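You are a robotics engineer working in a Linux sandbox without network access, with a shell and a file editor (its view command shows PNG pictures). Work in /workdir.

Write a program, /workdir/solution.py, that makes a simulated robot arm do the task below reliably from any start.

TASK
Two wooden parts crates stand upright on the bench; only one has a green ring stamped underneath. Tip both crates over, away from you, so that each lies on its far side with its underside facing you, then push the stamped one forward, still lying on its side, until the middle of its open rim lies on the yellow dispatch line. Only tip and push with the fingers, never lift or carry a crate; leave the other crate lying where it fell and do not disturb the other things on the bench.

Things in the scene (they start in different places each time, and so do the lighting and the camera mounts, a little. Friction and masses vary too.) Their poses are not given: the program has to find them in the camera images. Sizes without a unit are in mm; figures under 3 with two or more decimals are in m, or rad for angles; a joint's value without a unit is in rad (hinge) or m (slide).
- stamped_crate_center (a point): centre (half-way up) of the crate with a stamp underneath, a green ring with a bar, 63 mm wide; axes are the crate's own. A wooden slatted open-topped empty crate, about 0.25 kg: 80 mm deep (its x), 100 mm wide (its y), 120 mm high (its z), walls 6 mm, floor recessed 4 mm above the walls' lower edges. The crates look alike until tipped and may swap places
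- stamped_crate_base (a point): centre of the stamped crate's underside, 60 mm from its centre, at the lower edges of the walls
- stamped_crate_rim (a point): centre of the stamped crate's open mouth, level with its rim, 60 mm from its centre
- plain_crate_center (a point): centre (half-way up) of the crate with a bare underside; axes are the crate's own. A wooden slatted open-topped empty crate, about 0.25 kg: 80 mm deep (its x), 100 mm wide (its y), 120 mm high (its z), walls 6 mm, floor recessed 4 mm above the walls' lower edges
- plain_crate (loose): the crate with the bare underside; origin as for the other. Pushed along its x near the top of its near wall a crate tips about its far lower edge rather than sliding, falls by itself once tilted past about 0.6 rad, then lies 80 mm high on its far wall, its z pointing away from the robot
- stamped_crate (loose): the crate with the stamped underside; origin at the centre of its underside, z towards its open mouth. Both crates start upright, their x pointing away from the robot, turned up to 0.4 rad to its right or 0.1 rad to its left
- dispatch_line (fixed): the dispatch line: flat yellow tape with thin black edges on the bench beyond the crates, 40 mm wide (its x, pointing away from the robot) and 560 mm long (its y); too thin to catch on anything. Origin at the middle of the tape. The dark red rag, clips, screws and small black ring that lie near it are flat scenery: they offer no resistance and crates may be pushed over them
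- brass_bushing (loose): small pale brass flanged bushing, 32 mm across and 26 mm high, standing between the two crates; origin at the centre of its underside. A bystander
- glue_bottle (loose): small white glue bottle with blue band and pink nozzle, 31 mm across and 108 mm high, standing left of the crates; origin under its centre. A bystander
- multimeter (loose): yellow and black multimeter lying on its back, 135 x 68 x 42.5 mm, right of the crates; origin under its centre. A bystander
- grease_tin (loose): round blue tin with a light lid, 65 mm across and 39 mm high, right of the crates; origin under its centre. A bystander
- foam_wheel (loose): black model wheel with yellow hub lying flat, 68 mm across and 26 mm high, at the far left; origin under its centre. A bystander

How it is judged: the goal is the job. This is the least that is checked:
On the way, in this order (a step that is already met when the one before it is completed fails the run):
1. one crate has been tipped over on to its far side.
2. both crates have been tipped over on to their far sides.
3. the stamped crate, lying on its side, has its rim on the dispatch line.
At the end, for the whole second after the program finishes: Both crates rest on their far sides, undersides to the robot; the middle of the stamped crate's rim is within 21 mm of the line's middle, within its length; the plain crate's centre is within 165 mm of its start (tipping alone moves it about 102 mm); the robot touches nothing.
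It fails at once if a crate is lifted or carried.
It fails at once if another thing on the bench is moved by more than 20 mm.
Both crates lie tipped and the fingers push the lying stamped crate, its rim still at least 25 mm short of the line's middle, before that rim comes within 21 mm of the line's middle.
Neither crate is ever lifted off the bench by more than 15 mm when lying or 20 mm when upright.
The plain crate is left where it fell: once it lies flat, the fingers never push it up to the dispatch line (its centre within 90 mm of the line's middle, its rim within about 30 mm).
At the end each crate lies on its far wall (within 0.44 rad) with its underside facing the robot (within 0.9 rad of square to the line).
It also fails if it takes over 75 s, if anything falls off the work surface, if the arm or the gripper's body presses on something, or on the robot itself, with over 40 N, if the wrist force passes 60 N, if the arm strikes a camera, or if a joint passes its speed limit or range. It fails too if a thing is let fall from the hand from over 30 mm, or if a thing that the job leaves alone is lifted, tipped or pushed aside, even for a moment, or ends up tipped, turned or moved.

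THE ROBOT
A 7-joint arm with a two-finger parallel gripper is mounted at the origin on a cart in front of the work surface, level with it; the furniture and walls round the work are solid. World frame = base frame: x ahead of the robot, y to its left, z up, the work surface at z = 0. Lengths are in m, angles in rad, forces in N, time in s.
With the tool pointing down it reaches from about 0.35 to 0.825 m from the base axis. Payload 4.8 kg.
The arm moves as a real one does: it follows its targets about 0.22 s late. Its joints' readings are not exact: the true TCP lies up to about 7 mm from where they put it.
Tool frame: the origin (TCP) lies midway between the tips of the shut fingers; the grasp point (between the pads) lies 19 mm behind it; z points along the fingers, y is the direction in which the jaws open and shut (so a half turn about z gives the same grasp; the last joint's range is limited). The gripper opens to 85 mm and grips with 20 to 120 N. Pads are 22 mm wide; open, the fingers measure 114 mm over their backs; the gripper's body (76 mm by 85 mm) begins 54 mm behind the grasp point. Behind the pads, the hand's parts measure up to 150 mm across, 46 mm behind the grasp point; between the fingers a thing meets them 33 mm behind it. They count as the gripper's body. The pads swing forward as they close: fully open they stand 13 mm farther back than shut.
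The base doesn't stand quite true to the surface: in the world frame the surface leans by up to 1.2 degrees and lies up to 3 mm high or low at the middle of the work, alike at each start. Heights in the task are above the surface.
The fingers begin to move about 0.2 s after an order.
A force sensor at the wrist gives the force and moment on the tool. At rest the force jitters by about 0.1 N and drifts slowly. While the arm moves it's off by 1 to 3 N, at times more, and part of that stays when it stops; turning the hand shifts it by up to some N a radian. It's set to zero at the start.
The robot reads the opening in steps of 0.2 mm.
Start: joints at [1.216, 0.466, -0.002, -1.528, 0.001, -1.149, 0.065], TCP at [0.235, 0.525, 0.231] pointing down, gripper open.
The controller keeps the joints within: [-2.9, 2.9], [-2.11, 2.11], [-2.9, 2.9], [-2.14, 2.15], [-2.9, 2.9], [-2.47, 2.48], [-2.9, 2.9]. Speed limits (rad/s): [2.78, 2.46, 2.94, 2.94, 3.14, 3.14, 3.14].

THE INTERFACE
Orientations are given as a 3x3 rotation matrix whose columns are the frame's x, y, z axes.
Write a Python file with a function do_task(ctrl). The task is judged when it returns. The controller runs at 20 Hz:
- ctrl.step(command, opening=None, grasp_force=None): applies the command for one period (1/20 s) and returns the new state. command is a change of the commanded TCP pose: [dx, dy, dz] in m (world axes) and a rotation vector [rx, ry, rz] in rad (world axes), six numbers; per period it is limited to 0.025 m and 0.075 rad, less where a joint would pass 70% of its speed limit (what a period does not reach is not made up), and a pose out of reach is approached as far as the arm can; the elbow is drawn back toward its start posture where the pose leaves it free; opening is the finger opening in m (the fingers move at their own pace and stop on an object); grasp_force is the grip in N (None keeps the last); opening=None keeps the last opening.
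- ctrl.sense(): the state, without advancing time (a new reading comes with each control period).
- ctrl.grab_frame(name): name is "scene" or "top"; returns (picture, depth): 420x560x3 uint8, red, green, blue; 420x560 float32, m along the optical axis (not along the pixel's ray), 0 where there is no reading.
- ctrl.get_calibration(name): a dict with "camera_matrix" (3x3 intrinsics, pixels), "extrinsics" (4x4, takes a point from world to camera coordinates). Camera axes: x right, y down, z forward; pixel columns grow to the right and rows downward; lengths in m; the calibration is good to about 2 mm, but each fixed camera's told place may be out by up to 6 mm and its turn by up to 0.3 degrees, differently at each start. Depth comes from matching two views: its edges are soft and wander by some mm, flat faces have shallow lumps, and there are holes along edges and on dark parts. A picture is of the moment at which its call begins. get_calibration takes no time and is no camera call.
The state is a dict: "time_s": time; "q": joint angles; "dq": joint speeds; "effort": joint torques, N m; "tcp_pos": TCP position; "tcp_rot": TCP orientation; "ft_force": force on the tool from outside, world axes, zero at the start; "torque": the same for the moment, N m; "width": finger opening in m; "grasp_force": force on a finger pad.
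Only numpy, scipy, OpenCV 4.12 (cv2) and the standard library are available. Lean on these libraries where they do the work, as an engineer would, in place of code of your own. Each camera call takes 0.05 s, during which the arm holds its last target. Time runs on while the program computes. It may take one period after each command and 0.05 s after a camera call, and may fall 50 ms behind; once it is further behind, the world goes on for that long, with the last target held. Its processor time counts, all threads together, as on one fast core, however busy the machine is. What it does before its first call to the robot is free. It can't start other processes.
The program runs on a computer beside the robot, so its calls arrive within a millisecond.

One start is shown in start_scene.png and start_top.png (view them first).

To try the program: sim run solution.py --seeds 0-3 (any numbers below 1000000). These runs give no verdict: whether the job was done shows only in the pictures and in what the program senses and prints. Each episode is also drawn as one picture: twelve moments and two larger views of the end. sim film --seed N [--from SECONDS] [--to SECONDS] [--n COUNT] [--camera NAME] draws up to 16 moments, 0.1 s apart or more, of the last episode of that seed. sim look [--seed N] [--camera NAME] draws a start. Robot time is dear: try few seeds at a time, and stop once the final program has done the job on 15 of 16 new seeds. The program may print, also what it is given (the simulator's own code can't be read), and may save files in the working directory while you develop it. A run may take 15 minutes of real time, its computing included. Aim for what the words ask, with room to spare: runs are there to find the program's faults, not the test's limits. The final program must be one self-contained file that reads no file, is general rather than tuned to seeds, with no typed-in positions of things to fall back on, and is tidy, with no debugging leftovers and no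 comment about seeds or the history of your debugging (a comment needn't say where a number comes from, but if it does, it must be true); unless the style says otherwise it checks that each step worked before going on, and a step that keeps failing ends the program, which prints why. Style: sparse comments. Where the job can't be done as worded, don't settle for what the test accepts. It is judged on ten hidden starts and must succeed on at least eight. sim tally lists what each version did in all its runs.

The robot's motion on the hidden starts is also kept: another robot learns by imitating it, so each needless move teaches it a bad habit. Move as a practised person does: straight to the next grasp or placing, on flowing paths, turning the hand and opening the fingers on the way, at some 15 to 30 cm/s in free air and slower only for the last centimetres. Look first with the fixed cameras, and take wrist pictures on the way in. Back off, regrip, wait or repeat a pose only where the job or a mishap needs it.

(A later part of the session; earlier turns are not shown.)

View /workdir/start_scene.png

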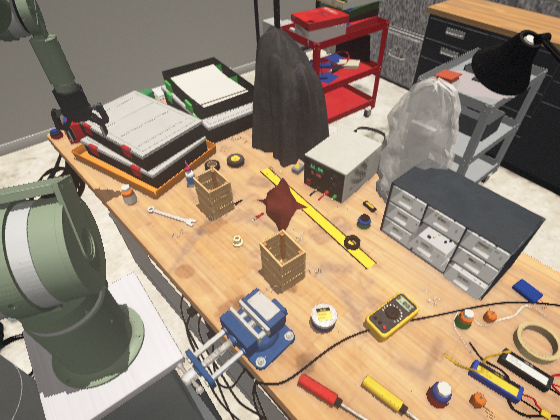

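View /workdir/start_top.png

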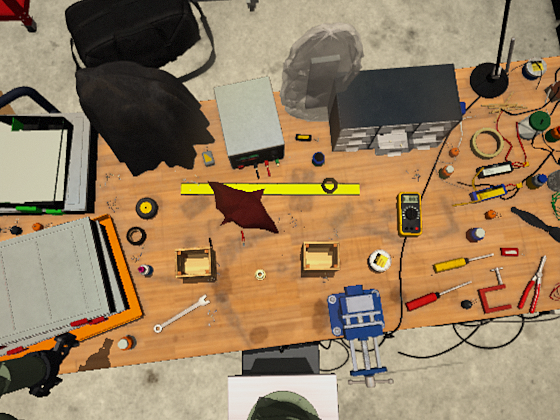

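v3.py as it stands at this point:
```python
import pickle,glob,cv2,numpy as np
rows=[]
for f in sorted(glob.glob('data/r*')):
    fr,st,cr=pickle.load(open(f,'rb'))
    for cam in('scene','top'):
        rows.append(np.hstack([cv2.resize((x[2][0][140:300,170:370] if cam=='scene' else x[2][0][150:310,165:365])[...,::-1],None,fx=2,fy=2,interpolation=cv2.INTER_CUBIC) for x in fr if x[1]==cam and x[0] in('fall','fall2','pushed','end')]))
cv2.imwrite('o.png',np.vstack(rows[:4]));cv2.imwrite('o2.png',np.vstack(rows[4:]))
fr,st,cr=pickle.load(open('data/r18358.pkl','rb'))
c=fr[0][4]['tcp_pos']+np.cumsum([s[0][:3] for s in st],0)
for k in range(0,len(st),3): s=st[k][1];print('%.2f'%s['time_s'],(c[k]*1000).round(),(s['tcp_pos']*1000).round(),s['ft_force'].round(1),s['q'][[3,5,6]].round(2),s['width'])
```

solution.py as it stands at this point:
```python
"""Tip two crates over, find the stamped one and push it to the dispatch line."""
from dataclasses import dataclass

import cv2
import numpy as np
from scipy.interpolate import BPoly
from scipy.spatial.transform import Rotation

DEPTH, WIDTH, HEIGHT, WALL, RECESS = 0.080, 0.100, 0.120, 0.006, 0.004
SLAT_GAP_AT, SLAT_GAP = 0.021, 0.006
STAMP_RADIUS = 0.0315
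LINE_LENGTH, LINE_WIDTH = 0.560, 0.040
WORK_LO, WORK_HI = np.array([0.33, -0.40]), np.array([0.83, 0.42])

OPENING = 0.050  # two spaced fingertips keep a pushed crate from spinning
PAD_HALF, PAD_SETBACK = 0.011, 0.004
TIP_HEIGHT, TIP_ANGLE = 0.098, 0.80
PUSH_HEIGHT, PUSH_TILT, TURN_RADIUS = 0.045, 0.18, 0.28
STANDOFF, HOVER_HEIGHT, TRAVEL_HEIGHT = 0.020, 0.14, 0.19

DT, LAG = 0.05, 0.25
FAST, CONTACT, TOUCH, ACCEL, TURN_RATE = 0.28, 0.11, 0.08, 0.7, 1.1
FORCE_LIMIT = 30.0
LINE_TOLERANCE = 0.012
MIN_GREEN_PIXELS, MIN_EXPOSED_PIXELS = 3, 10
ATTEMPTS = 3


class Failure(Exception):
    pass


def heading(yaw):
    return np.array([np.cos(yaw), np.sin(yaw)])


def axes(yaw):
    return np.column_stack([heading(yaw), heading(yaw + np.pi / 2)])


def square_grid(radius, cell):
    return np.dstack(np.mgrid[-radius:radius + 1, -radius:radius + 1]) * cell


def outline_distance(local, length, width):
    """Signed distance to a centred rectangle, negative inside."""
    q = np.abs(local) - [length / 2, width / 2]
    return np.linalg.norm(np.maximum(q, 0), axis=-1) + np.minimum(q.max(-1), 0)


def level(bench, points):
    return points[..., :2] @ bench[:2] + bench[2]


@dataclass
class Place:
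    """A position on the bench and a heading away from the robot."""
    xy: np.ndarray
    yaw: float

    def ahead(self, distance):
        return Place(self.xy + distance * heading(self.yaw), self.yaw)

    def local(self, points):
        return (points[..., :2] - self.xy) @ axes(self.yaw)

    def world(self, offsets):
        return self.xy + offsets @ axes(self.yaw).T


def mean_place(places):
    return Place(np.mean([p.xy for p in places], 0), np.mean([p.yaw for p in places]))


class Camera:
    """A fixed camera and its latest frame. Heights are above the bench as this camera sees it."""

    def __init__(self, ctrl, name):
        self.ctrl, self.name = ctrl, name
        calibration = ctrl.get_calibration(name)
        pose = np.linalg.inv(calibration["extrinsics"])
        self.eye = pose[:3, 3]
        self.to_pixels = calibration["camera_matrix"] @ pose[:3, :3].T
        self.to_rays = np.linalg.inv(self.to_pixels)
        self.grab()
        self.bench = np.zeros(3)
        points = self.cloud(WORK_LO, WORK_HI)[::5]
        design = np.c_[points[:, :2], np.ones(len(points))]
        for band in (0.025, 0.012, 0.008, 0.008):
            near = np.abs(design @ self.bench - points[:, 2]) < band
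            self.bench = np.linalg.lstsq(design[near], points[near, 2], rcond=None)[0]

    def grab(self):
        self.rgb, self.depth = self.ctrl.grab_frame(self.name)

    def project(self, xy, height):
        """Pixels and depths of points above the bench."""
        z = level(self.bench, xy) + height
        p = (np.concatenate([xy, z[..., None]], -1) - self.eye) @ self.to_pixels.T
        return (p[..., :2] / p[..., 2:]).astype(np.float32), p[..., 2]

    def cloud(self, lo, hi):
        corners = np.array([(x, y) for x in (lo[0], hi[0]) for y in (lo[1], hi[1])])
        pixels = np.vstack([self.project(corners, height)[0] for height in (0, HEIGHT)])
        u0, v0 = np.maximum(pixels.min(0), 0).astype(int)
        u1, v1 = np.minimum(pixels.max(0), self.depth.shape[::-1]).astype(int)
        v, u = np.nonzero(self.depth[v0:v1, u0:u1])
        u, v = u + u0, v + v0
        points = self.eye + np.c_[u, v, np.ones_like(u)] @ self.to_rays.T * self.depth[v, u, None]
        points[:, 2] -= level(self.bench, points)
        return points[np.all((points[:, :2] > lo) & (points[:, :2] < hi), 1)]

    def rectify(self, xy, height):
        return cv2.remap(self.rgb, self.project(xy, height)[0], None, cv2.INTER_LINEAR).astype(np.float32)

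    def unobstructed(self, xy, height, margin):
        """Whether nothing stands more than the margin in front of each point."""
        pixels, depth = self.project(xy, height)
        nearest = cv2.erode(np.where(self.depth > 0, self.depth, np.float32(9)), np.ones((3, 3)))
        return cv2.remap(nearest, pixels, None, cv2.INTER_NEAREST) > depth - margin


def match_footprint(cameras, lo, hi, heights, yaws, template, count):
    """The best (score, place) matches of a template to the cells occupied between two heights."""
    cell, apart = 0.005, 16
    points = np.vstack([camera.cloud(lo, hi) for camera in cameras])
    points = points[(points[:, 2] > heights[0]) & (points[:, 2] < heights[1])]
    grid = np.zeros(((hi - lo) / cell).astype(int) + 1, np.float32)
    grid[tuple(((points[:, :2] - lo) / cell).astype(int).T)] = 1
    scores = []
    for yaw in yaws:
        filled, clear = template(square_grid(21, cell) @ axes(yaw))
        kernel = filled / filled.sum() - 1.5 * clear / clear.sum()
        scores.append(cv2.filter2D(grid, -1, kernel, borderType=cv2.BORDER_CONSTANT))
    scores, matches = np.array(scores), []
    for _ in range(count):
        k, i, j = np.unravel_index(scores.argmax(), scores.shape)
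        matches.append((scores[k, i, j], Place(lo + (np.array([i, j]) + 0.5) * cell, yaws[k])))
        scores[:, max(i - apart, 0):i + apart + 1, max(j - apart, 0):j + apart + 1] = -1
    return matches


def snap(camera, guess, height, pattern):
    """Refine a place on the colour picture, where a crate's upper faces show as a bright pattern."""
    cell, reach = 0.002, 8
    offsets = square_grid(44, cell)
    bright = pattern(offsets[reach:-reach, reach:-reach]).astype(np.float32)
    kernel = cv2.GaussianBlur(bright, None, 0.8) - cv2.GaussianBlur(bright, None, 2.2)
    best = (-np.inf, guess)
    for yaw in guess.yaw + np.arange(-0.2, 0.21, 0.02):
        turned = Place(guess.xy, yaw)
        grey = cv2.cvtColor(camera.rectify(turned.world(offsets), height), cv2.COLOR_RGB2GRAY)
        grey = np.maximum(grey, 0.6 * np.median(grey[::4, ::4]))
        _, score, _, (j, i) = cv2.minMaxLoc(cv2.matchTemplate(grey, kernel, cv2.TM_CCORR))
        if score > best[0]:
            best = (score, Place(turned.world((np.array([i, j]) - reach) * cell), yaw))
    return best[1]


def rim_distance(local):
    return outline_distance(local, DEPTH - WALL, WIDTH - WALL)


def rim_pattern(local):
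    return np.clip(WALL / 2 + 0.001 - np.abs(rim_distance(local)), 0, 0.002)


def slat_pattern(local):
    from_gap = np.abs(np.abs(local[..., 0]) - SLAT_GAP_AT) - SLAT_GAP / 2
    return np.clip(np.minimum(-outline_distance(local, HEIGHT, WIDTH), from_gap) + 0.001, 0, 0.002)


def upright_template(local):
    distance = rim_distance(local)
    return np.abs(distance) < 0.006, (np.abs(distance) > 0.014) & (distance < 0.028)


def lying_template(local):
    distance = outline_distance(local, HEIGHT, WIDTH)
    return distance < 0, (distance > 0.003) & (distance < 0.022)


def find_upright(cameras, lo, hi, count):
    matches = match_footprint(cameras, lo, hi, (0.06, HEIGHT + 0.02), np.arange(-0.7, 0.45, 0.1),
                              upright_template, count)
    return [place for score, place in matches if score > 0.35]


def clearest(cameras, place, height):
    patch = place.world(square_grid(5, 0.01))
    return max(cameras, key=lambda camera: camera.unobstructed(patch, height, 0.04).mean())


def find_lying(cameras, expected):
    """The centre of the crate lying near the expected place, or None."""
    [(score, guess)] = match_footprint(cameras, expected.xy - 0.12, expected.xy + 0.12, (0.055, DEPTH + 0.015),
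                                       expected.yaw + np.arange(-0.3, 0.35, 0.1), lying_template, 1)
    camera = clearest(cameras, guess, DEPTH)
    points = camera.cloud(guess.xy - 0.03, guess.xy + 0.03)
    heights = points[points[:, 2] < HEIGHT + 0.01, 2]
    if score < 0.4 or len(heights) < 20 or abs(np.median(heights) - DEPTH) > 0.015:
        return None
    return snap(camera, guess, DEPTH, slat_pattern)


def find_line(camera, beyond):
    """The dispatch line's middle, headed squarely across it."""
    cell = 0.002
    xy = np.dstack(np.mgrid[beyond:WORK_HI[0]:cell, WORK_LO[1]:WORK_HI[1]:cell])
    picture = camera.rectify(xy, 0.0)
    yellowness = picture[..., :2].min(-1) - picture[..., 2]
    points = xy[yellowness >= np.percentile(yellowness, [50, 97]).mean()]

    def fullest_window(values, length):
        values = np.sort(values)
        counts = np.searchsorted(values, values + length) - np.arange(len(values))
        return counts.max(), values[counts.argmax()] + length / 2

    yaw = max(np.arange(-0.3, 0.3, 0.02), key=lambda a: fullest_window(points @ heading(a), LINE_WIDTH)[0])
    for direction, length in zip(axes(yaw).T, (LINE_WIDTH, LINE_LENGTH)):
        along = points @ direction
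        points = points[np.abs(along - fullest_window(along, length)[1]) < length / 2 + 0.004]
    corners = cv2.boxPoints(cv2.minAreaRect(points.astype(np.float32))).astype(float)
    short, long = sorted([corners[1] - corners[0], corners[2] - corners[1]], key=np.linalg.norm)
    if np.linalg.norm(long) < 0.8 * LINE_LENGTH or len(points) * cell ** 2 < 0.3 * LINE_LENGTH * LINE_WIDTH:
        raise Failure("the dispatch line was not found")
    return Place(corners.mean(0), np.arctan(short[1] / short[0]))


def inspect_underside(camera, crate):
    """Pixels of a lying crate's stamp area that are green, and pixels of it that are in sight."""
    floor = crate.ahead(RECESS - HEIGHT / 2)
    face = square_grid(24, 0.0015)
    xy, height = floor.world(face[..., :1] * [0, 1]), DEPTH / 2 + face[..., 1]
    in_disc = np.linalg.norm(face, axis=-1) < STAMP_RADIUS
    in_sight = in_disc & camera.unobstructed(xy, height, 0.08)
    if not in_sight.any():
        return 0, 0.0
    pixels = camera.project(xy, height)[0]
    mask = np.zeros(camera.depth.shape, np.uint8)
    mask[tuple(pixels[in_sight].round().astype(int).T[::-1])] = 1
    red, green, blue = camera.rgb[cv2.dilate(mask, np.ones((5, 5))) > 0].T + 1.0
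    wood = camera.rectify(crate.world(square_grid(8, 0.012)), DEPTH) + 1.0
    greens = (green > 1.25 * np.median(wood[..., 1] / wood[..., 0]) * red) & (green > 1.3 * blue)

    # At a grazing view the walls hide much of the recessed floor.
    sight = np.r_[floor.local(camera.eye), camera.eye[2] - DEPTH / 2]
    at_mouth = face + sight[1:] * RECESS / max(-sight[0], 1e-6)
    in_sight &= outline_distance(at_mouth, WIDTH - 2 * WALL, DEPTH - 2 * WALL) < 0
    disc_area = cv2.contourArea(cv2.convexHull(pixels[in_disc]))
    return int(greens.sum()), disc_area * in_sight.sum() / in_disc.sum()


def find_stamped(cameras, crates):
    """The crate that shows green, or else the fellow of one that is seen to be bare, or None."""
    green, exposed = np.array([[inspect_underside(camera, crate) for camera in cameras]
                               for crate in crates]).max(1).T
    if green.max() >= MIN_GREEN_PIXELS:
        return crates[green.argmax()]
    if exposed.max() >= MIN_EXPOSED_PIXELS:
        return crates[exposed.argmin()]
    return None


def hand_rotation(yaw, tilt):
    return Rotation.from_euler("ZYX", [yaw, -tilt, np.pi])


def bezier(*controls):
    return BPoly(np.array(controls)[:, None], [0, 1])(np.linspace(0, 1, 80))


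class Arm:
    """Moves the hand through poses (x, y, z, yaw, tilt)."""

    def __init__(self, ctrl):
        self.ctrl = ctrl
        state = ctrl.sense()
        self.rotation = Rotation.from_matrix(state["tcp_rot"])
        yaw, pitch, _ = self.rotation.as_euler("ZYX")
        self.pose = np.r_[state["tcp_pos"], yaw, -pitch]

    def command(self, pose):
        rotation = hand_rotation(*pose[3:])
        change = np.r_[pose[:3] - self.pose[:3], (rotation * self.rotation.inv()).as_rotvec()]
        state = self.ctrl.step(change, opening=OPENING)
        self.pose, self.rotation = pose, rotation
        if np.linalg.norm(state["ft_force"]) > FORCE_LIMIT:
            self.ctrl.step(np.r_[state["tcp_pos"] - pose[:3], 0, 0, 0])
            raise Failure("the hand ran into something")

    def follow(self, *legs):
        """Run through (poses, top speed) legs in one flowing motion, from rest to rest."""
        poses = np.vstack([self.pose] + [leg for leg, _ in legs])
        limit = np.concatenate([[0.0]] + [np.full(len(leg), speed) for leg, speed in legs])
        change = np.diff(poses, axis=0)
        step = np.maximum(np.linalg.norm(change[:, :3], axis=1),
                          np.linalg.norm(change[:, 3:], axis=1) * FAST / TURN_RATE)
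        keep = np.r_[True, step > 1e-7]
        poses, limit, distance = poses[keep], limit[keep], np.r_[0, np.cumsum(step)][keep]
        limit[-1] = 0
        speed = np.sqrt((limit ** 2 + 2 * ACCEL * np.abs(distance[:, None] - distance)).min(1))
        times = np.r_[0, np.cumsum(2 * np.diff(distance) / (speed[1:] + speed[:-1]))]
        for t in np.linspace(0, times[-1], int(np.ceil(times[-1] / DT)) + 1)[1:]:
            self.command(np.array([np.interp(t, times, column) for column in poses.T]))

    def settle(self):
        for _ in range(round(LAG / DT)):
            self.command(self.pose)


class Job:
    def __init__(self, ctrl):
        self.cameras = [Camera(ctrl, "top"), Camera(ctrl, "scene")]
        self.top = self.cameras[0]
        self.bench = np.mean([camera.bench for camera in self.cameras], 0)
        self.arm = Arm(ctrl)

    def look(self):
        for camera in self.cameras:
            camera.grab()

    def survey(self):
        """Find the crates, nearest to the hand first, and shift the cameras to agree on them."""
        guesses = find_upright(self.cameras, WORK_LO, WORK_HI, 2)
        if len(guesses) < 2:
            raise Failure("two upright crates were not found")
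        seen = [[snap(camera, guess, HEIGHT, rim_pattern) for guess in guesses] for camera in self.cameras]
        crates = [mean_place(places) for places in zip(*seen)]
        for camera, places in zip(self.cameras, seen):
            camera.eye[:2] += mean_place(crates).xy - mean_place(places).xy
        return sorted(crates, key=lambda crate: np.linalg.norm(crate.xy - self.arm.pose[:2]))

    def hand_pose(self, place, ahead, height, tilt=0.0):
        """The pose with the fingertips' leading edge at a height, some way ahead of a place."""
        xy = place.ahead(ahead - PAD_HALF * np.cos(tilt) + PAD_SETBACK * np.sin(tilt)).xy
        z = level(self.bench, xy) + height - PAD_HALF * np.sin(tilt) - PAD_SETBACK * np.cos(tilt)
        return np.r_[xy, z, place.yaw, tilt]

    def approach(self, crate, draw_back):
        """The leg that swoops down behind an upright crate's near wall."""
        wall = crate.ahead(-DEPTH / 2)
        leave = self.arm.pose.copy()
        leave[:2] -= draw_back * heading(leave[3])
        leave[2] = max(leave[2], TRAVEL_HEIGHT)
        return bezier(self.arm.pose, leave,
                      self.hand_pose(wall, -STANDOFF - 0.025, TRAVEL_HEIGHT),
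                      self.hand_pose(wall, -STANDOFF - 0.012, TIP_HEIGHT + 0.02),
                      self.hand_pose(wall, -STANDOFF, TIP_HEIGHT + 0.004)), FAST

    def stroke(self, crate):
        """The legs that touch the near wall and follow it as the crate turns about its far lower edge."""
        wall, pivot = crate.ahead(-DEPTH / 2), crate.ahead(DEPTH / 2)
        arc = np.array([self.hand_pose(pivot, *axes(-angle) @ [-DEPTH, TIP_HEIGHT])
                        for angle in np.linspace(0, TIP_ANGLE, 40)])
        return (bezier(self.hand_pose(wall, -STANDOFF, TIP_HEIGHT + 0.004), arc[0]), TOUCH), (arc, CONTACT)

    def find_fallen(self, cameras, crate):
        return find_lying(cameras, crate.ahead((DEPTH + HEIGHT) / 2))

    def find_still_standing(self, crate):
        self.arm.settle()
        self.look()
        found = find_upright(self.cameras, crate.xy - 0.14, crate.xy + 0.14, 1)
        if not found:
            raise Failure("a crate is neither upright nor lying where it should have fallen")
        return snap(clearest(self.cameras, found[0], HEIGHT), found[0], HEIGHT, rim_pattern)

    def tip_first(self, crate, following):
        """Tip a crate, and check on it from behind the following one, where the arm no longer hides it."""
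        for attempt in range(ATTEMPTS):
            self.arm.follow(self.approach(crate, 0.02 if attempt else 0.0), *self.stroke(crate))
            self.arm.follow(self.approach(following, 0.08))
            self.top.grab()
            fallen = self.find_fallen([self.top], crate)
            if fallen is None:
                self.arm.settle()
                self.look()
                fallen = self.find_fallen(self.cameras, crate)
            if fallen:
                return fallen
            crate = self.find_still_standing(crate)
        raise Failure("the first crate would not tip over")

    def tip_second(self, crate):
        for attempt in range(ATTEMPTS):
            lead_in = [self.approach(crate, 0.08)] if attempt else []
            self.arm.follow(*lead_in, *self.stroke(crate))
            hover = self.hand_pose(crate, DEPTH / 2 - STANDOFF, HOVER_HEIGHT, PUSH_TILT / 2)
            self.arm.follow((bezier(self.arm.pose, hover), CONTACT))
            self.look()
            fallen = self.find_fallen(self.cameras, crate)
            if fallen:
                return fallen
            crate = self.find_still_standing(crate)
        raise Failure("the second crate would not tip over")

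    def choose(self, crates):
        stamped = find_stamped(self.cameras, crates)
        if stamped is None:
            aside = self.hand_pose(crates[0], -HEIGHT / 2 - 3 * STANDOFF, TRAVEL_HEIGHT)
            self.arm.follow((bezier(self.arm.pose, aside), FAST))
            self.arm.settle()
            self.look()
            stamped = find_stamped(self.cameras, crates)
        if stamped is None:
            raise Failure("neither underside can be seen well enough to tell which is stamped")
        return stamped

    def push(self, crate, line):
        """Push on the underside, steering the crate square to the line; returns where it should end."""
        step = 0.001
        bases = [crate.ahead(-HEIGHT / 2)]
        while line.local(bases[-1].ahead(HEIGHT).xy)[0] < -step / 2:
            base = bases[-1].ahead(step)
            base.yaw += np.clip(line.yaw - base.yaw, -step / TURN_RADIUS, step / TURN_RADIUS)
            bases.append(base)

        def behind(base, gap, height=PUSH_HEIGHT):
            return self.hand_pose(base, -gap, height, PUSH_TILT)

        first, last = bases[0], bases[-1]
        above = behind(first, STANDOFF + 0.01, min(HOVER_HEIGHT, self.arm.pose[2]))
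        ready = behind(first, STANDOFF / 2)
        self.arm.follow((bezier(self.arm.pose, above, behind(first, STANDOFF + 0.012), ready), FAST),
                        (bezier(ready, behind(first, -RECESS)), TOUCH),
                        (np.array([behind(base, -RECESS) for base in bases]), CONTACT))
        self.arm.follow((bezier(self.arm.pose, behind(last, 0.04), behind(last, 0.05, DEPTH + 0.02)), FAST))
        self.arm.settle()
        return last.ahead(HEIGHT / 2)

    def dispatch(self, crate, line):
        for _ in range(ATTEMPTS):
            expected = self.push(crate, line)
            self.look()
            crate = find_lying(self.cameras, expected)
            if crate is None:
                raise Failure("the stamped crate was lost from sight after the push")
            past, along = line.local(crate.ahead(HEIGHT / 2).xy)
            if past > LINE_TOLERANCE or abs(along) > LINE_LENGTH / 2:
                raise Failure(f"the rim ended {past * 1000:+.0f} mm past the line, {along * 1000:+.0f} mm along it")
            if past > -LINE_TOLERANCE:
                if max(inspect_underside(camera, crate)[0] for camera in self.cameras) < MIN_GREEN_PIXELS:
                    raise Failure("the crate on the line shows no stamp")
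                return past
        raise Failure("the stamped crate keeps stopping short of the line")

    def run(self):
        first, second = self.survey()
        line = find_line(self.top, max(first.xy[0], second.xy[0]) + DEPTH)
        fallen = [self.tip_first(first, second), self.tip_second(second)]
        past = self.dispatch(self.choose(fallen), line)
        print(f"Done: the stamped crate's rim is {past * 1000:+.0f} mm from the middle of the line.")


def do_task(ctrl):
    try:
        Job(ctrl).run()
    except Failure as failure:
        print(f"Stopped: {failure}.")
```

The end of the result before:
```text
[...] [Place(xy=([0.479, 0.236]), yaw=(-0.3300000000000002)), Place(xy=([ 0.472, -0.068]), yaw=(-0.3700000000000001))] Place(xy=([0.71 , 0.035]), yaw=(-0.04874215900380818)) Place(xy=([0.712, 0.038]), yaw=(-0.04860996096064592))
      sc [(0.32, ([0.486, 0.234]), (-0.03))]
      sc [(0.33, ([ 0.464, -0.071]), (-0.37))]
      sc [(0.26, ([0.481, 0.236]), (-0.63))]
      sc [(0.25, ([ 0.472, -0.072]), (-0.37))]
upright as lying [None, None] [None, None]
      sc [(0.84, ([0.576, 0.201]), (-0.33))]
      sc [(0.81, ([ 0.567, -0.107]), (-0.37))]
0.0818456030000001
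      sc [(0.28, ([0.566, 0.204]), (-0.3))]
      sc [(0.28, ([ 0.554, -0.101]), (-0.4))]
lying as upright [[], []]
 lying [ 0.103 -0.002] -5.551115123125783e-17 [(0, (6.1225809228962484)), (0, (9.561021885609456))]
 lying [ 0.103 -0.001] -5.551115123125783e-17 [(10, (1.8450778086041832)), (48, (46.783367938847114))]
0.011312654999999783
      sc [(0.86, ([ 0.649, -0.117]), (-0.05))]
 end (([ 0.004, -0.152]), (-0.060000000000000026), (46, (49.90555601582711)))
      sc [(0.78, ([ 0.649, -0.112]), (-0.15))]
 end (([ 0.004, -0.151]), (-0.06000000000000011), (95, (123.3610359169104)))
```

```bash
cd /workdir; python3 - <<'E'
s=open('solution.py').read()
s=s.replace("if score > 0.35]","if score > 0.5]").replace("if score < 0.4 or","if score < 0.5 or")
s=s.replace('''        for _ in range(ATTEMPTS):
            expected = self.push(crate, line)
''','''        aim = line
        for _ in range(ATTEMPTS):
            expected = self.push(crate, aim)
''').replace("if past > LINE_TOLERANCE or","if past > LINE_WIDTH / 2 or").replace('''                return past
''','''                return past
            aim = aim.ahead(-past)
''')
open('solution.py','w').write(s)
E
cat > mkdev.py <<'E'
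import sys
s=open('solution.py').read()+'''
import pickle
np.set_printoptions(precision=3,suppress=True)
class Log:
    def __init__(s,c): s.c=c;s.fr=[];s.st=[];s.tag=''
    def sense(s): return s.c.sense()
    def get_calibration(s,n): return s.c.get_calibration(n)
    def grab_frame(s,n):
        st=s.c.sense();f=s.c.grab_frame(n);s.fr.append((s.tag,n,f,s.c.get_calibration(n),st));return f
    def step(s,c,**k):
        r=s.c.step(c,**k);s.st.append((c,r));return r
def fm(r):
    if isinstance(r,Place): return '<%.3f %.3f %.2f>'%(*r.xy,r.yaw)
    if isinstance(r,(list,tuple)): return '('+' '.join(map(fm,r))+')'
    return 'None' if r is None else '%.2f'%r
OUT=[]
def wrap(n):
    f=globals()[n]
    def g(*a):
        r=f(*a);OUT.append(n[:3]+n[5:7]+(fm([x[0] for x in r]) if n[0]=='m' else fm(r)));return r
    globals()[n]=g
for n in('match_footprint','find_lying','inspect_underside','find_line'): wrap(n)
_d=do_task
def do_task(c):
    c=Log(c);_d(c);print(' '.join(OUT))
    q=np.array([r['q'] for _,r in c.st]);cmd=c.fr[0][4]['tcp_pos']+np.sum([a[:3] for a,_ in c.st],0)
    print('q4 %.2f q6 %.2f'%(q[:,3].min(),q[:,5].max()),'drift',c.st[-1][1]['tcp_pos']-cmd)
    pickle.dump((c.fr,c.st),open('data/d%d.pkl'%int(abs(c.fr[0][3]['extrinsics'][0,3])*1e6),'wb'))
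'''+(open(sys.argv[1]).read() if sys.argv[1:] else '')
open('dev.py','w').write(s)
E
python3 mkdev.py; sim run dev.py --seeds 3-8
```

```text
seed 3: ran (10.8 s, 0.1 s of it while the program computed)
  peaks (forces smoothed over 0.04 s; joint_speed as a share of its limit): {'wrist_N': 5.24, 'joint_speed': 0.24}
  printed:
    Done: the stamped crate's rim is -2 mm from the middle of the line.
    mat_f(0.80 0.73) finli<0.701 0.029 0.01> mat_f(0.94) finly<0.568 0.189 -0.14> mat_f(0.75) finly<0.576 -0.158 -0.32> insct(0.00 12.12) insct(0.00 53.25) insct(0.00 0.00) insct(66.00 73.14) mat_f(0.81) finly<0.641 -0.158 -0.08> insct(0.00 0.00) insct(88.00 118.18)
    q4 -1.99 q6 -0.41 drift [ 0.004 -0.001  0.003]
seed 4: ran (10.95 s, 0.1 s of it while the program computed)
  peaks (forces smoothed over 0.04 s; joint_speed as a share of its limit): {'wrist_N': 5.79, 'joint_speed': 0.24}
  printed:
    Done: the stamped crate's rim is -9 mm from the middle of the line.
    mat_f(0.83 0.76) finli<0.736 0.042 -0.06> mat_f(0.93) finly<0.572 0.185 -0.18> mat_f(0.77) finly<0.573 -0.113 -0.31> insct(4.00 11.43) insct(0.00 45.99) insct(1.00 0.00) insct(38.00 63.33) mat_f(0.77) finly<0.659 -0.111 -0.06> insct(1.00 1.85) insct(58.00 100.29)
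    q4 -2.02 q6 -0.39 drift [ 0.004 -0.001  0.003]
seed 5: ran (11.01 s, 0.11 s of it while the program computed)
  peaks (forces smoothed over 0.04 s; joint_speed as a share of its limit): {'wrist_N': 2.56, 'joint_speed': 0.25}
  printed:
    Done: the stamped crate's rim is -4 mm from the middle of the line.
    mat_f(0.83 0.61) finli<0.735 0.052 -0.03> mat_f(0.90) finly<0.562 0.161 -0.38> mat_f(0.79) finly<0.565 -0.068 -0.29> insct(15.00 4.53) insct(1.00 1.73) insct(34.00 1.71) insct(0.00 63.05) mat_f(0.78) finly<0.668 -0.066 -0.01> insct(24.00 18.63) insct(0.00 114.31)
    q4 -2.06 q6 -0.36 drift [ 0.004 -0.     0.003]
seed 6: ran (12.11 s, 0.16 s of it while the program computed)
  peaks (forces smoothed over 0.04 s; joint_speed as a share of its limit): {'wrist_N': 3.13, 'joint_speed': 0.29}
  printed:
    Done: the stamped crate's rim is -5 mm from the middle of the line.
    mat_f(0.89 0.74) finli<0.722 0.033 -0.01> mat_f(0.89) finly<0.583 0.198 -0.23> mat_f(0.58) finly<0.581 -0.122 0.04> insct(9.00 13.55) insct(30.00 34.45) insct(0.00 0.00) insct(0.00 141.89) mat_f(0.80) finly<0.659 0.201 -0.01> insct(48.00 47.26) insct(66.00 90.06)
    q4 -2.00 q6 -0.50 drift [0.004 0.002 0.003]
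seed 7: ran (10.99 s, 0.09 s of it while the program computed)
  peaks (forces smoothed over 0.04 s; joint_speed as a share of its limit): {'wrist_N': 2.77, 'joint_speed': 0.29}
  printed:
    Done: the stamped crate's rim is -4 mm from the middle of the line.
    mat_f(0.77 0.74) finli<0.727 0.058 -0.03> mat_f(0.89) finly<0.570 0.220 -0.26> mat_f(0.65) finly<0.585 -0.090 -0.01> insct(0.00 5.54) insct(0.00 27.32) insct(0.00 0.00) insct(71.00 129.20) mat_f(0.78) finly<0.660 -0.087 -0.01> insct(0.00 1.02) insct(44.00 108.03)
    q4 -2.02 q6 -0.41 drift [0.004 0.    0.003]
seed 8: ran (11.53 s, 0.08 s of it while the program computed)
  peaks (forces smoothed over 0.04 s; joint_speed as a share of its limit): {'wrist_N': 2.25, 'joint_speed': 0.24}
  printed:
    Done: the stamped crate's rim is -0 mm from the middle of the line.
    mat_f(0.81 0.73) finli<0.715 0.057 0.03> mat_f(0.93) finly<0.586 0.176 -0.22> mat_f(0.73) finly<0.568 -0.120 -0.27> insct(110.00 20.74) insct(5.00 47.35) insct(0.00 1.58) insct(0.00 81.79) mat_f(0.85) finly<0.651 0.181 -0.01> insct(99.00 47.87) insct(31.00 96.45)
    q4 -2.03 q6 -0.47 drift [0.004 0.002 0.004]
seed 3 drawn, picture: /workdir/pics/film_17_3.png
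seed 4 drawn, picture: /workdir/pics/film_17_4.png
seed 5 drawn, picture: /workdir/pics/film_17_5.png
seed 6 drawn, picture: /workdir/pics/film_17_6.png
seed 7 drawn, picture: /workdir/pics/film_17_7.png
seed 8 drawn, picture: /workdir/pics/film_17_8.png
6 run
```

```bash
cd /workdir; cat > t4.py <<'E'
import pickle,glob,cv2,numpy as np,time,sys
import solution as S
from solution import *
np.set_printoptions(precision=3,suppress=True)
class C:
    def __init__(s,fr): s.fr=fr;s.k={'top':0,'scene':1}
    def grab_frame(s,n): return s.fr[s.k[n]][2]
    def get_calibration(s,n): return s.fr[s.k[n]][3]
    def sense(s): return s.fr[0][4]
rows=[]
def crop(cam,l):
    u,v=cam.project(l.ahead(-.056).xy,.04)[0].astype(int)
    im=cv2.resize(cam.rgb[v-22:v+22,u-22:u+22,::-1],None,fx=5,fy=5,interpolation=cv2.INTER_NEAREST)
    r=inspect_underside(cam,l);cv2.putText(im,'%d/%d'%r,(4,16),0,.6,(255,0,0),2);return im
for f in sorted(glob.glob('data/d*')):
    fr,st=pickle.load(open(f,'rb'));c=C(fr);j=Job(c);cs=j.survey();line=find_line(j.top,.56)
    c.k={'top':3,'scene':4};j.look();L=[j.find_fallen(j.cameras,k) for k in cs]
    r=[crop(cam,l) for l in L for cam in j.cameras]
    c.k={'top':len(fr)-2,'scene':len(fr)-1};j.look()
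    p=st[-1][1]['tcp_pos'];e=find_lying(j.cameras,Place(p[:2]+[.12,0],line.yaw))
    rows.append(np.hstack(r+[crop(cam,e) for cam in j.cameras]));print(f,cs[1].xy)
for i in range(0,len(rows),6): cv2.imwrite('o%d.png'%(i//6),np.vstack(rows[i:i+6]))
E
python3 t4.py
```

View /workdir/o0.png

```text
data/d10888.pkl [ 0.479 -0.124]
data/d17981.pkl [ 0.469 -0.091]
data/d19859.pkl [ 0.481 -0.124]
Traceback (most recent call last):
  File "/workdir/t4.py", line 18, in <module>
    r=[crop(cam,l) for l in L for cam in j.cameras]
       ~~~~^^^^^^^
  File "/workdir/t4.py", line 12, in crop
    u,v=cam.project(l.ahead(-.056).xy,.04)[0].astype(int)
                    ^^^^^^^
AttributeError: 'NoneType' object has no attribute 'ahead'
```

```text
The path /workdir/o0.png does not exist. Please provide a valid path.
```

```bash
cd /workdir; sed -i "s/    c.k={'top':3,'scene':4};j.look();L=.*/    c.k['top']=2;j.top.grab();l0=j.find_fallen([j.top],cs[0]);c.k={'top':3,'scene':4};j.look();L=[l0,j.find_fallen(j.cameras,cs[1])];print([x[1] for x in fr],j.find_fallen(j.cameras,cs[0]))/" t4.py; python3 t4.py
```

View /workdir/o0.png

```text
['top', 'scene', 'top', 'top', 'scene', 'top', 'scene'] Place(xy=array([0.583, 0.198]), yaw=np.float64(-0.23000000000000018))
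data/d10888.pkl [ 0.479 -0.124]
['top', 'scene', 'top', 'top', 'scene', 'top', 'scene'] Place(xy=array([0.586, 0.176]), yaw=np.float64(-0.22000000000000022))
data/d17981.pkl [ 0.469 -0.091]
['top', 'scene', 'top', 'top', 'scene', 'top', 'scene'] Place(xy=array([0.567, 0.188]), yaw=np.float64(-0.14000000000000024))
data/d19859.pkl [ 0.481 -0.124]
['top', 'scene', 'top', 'top', 'scene', 'top', 'scene'] None
data/d20745.pkl [ 0.466 -0.039]
['top', 'scene', 'top', 'top', 'scene', 'top', 'scene'] Place(xy=array([0.572, 0.185]), yaw=np.float64(-0.18000000000000024))
data/d22159.pkl [ 0.477 -0.081]
['top', 'scene', 'top', 'top', 'scene', 'top', 'scene'] Place(xy=array([0.57, 0.22]), yaw=np.float64(-0.26000000000000023))
data/d3164.pkl [ 0.481 -0.089]
```

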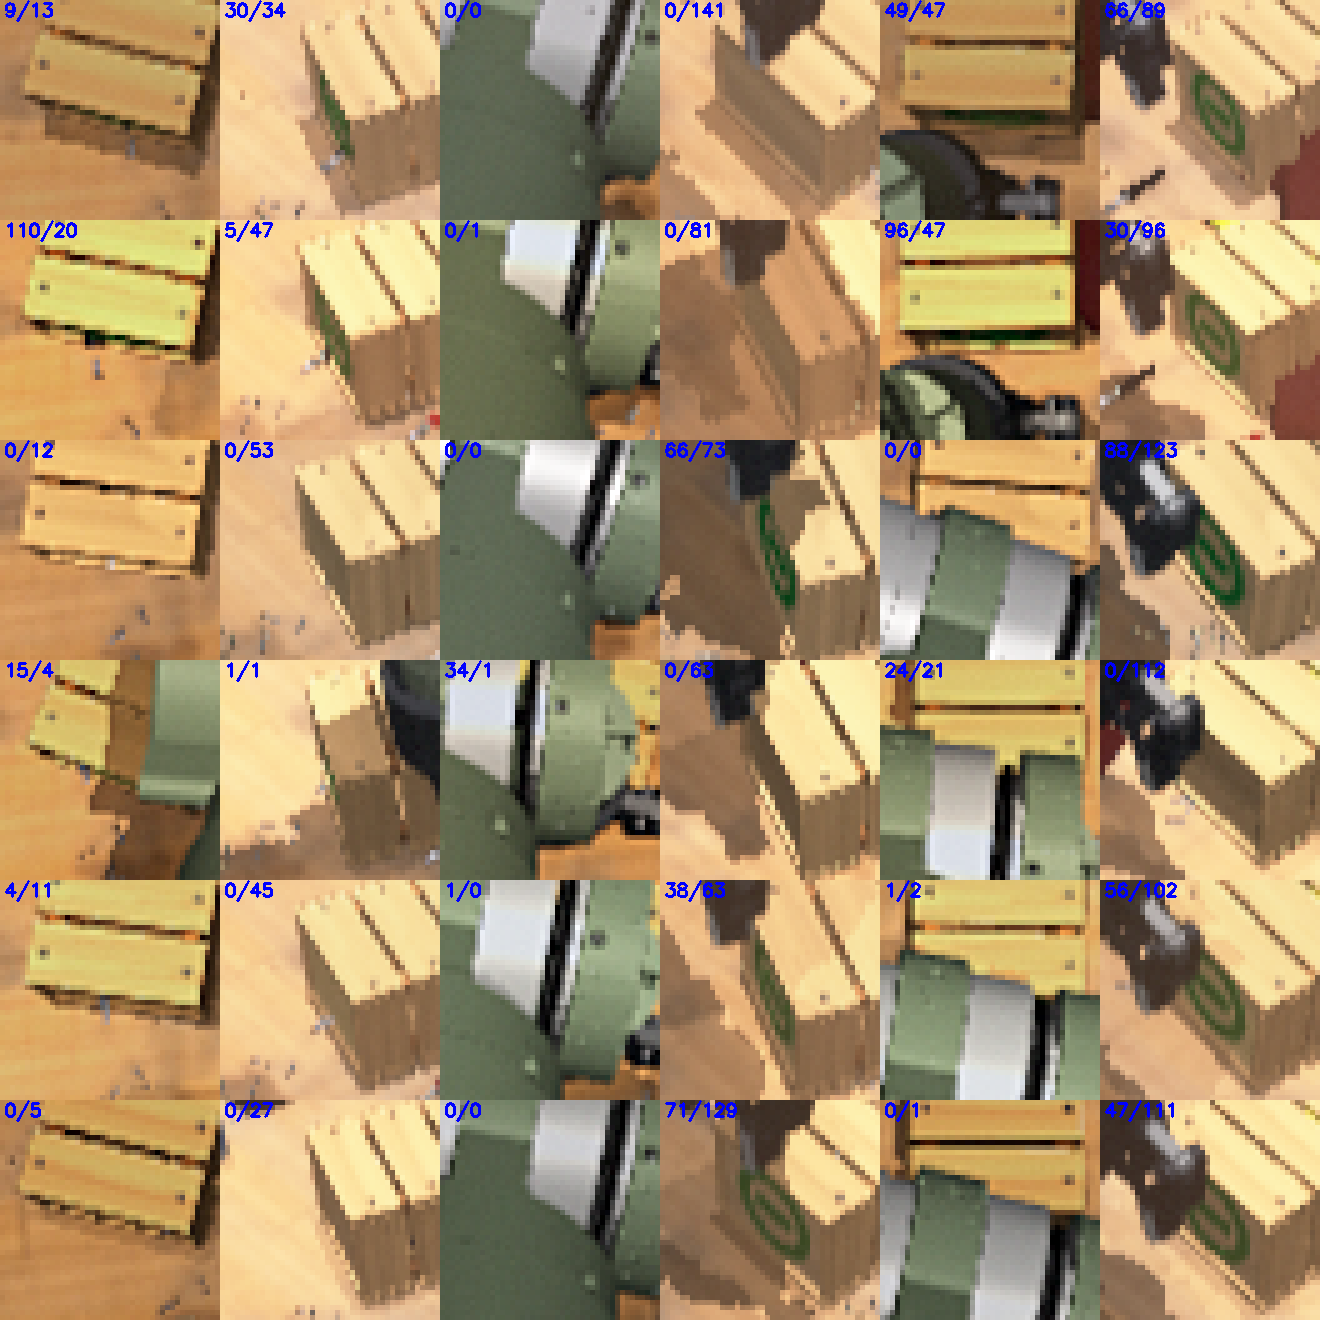

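```bash
cd /workdir; python3 - <<'E'
s=open('solution.py').read()
a=s.index('def inspect_underside');b=s.index('def hand_rotation')
s=s[:a]+'''def inspect_underside(camera, crate):
    """How many pixels of a lying crate's stamp area are in sight, and how green they are against bare wood."""
    floor = crate.ahead(RECESS - HEIGHT / 2)
    face = square_grid(24, 0.0015)
    xy, height = floor.world(face[..., :1] * [0, 1]), DEPTH / 2 + face[..., 1]
    pixels = camera.project(xy, height)[0]
    in_disc = np.linalg.norm(face, axis=-1) < STAMP_RADIUS

    # At a grazing view the walls hide much of the recessed floor.
    sight = np.r_[floor.local(camera.eye), camera.eye[2] - DEPTH / 2]
    at_mouth = face + sight[1:] * RECESS / max(-sight[0], 1e-6)
    in_sight = (in_disc & camera.unobstructed(xy, height, 0.08)
                & (outline_distance(at_mouth, WIDTH - 2 * WALL, DEPTH - 2 * WALL) < 0))
    exposed = cv2.contourArea(cv2.convexHull(pixels[in_disc])) * in_sight.sum() / in_disc.sum()
    if exposed < MIN_EXPOSED_PIXELS:
        return 0.0, 0.0

    mask = np.zeros(camera.depth.shape, np.uint8)
    mask[tuple(pixels[in_sight].round().astype(int).T[::-1])] = 1
    red, green, blue = camera.rgb[cv2.dilate(mask, np.ones((5, 5))) > 0].T + 1.0
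    coloured_shade = (red < GLARE) & (green > 1.2 * blue)
    ratios = np.sort((green / red)[coloured_shade])
    if len(ratios) < exposed / 2:
        return 0.0, 0.0
    return exposed, ratios[-int(exposed / 6) - 1] / np.percentile(ratios, 20)


def find_stamped(camera, crates):
    """Judge the underside that is seen best: if it is bare, the other crate is the stamped one."""
    exposed, greenness = np.array([inspect_underside(camera, crate) for crate in crates]).T
    best = exposed.argmax()
    if exposed[best] == 0:
        return None
    return crates[best if greenness[best] > STAMP_GREENNESS else 1 - best]


'''+s[b:]
s=s.replace("MIN_GREEN_PIXELS, MIN_EXPOSED_PIXELS = 3, 10","MIN_EXPOSED_PIXELS, STAMP_GREENNESS, GLARE = 12, 1.18, 190")
s=s.replace('''        return cv2.remap(nearest, pixels, None, cv2.INTER_NEAREST) > depth - margin''','''        nearest = cv2.remap(nearest, pixels, None, cv2.INTER_NEAREST)
        return np.abs(nearest - depth) < margin''').replace('"""Whether nothing stands more than the margin in front of each point."""','"""Whether the nearest surface seen towards each point lies within the margin of it."""')
s=s.replace("self.top = self.cameras[0]","self.top, self.scene = self.cameras").replace("find_stamped(self.cameras,","find_stamped(self.scene,")
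s=s.replace('''DEPTH / 2 - STANDOFF, HOVER_HEIGHT, PUSH_TILT / 2)
            self.arm.follow((bezier(self.arm.pose, hover), CONTACT))
            self.look()
            fallen = self.find_fallen(self.cameras, crate)
''','''DEPTH / 2 - STANDOFF - 0.01, HOVER_HEIGHT, PUSH_TILT / 2)
            self.arm.follow((bezier(self.arm.pose, hover), CONTACT))
            fallen = self.check_fallen(self.scene, crate)
''').replace('''            self.top.grab()
            fallen = self.find_fallen([self.top], crate)
            if fallen is None:
                self.arm.settle()
                self.look()
                fallen = self.find_fallen(self.cameras, crate)
''','''            fallen = self.check_fallen(self.top, crate)
''').replace('''    def find_fallen(self, cameras, crate):
        return find_lying(cameras, crate.ahead((DEPTH + HEIGHT) / 2))

    def find_still_standing(self, crate):
        self.arm.settle()
        self.look()
''','''    def check_fallen(self, camera, crate):
        """Where a tipped crate lies, by a glance with one camera or else a longer look with both."""
        expected = crate.ahead((DEPTH + HEIGHT) / 2)
        camera.grab()
        fallen = find_lying([camera], expected)
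        if fallen is None:
            self.arm.settle()
            self.look()
            fallen = find_lying(self.cameras, expected)
        return fallen

    def find_still_standing(self, crate):
''').replace("if max(inspect_underside(camera, crate)[0] for camera in self.cameras) < MIN_GREEN_PIXELS:","exposed, greenness = inspect_underside(self.scene, crate)\n                if exposed and greenness < STAMP_GREENNESS:")
s=s.replace('''            self.arm.settle()
            self.look()
            stamped =''','''            self.arm.settle()
            self.scene.grab()
            stamped =''').replace("if score < 0.5 or","if score < 0.42 or")
open('solution.py','w').write(s)
E
cat > t5.py <<'E'
exec(open('t4.py').read().split('rows=[]')[0])
mf=S.match_footprint
def m2(*a):
    r=mf(*a);sc.append(round(float(r[0][0]),2));return r
S.match_footprint=m2
for f in sorted(glob.glob('data/d*')):
    sc=[]
    fr,st=pickle.load(open(f,'rb'));c=C(fr);j=Job(c);cs=j.survey();line=find_line(j.top,.56)
    c.k={'top':2,'scene':len(fr)-3};j.look();L=[find_lying([j.top],cs[0].ahead(.1)),find_lying([j.scene],cs[1].ahead(.1))]
    r=[inspect_underside(j.scene,l) for l in L]
    c.k={'top':len(fr)-2,'scene':len(fr)-1};j.look()
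    p=st[-1][1]['tcp_pos'];e=find_lying(j.cameras,Place(p[:2]+[.12,0],line.yaw))
    print(f,np.ravel(r+[inspect_underside(j.scene,e)]),sc,cs[1].local(L[1].xy))
for f in sorted(glob.glob('data/r*')):
    fr,st,cr=pickle.load(open(f,'rb'));c=C(fr);j=Job(c);cs=j.survey();c.k={'top':3,'scene':2};j.look()
    print(f,np.ravel([inspect_underside(j.scene,find_lying(j.cameras,k.ahead(.1))) for k in cs]))
E
python3 t5.py
```

```text
data/d10888.pkl [ 34.448   1.645 141.885   1.037  89.938   1.678] [0.89, 0.89, 0.57, 0.79] [ 0.102 -0.001]
data/d17981.pkl [47.352  1.488 81.786  1.072 96.991  1.426] [0.81, 0.93, 0.75, 0.85] [ 0.103 -0.002]
data/d19859.pkl [ 53.247   1.05   73.139   5.052 115.075   5.041] [0.8, 0.94, 0.75, 0.83] [ 0.101 -0.002]
data/d20745.pkl [  0.      0.     56.279   1.043 112.581   1.03 ] [0.83, 0.9, 0.78, 0.79] [0.103 0.   ]
data/d22159.pkl [ 45.989   1.077  63.331   1.443 102.339   1.465] [0.83, 0.93, 0.76, 0.76] [ 0.101 -0.001]
data/d3164.pkl [ 27.317   1.042 129.199   1.502 110.07    1.476] [0.77, 0.89, 0.64, 0.8] [ 0.105 -0.002]
data/r18358.pkl [ 59.165   1.107 107.546   3.78 ]
data/r22986.pkl [  0.      0.    112.649   1.591]
data/r30433.pkl [ 0.     0.    46.783  2.869]
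```

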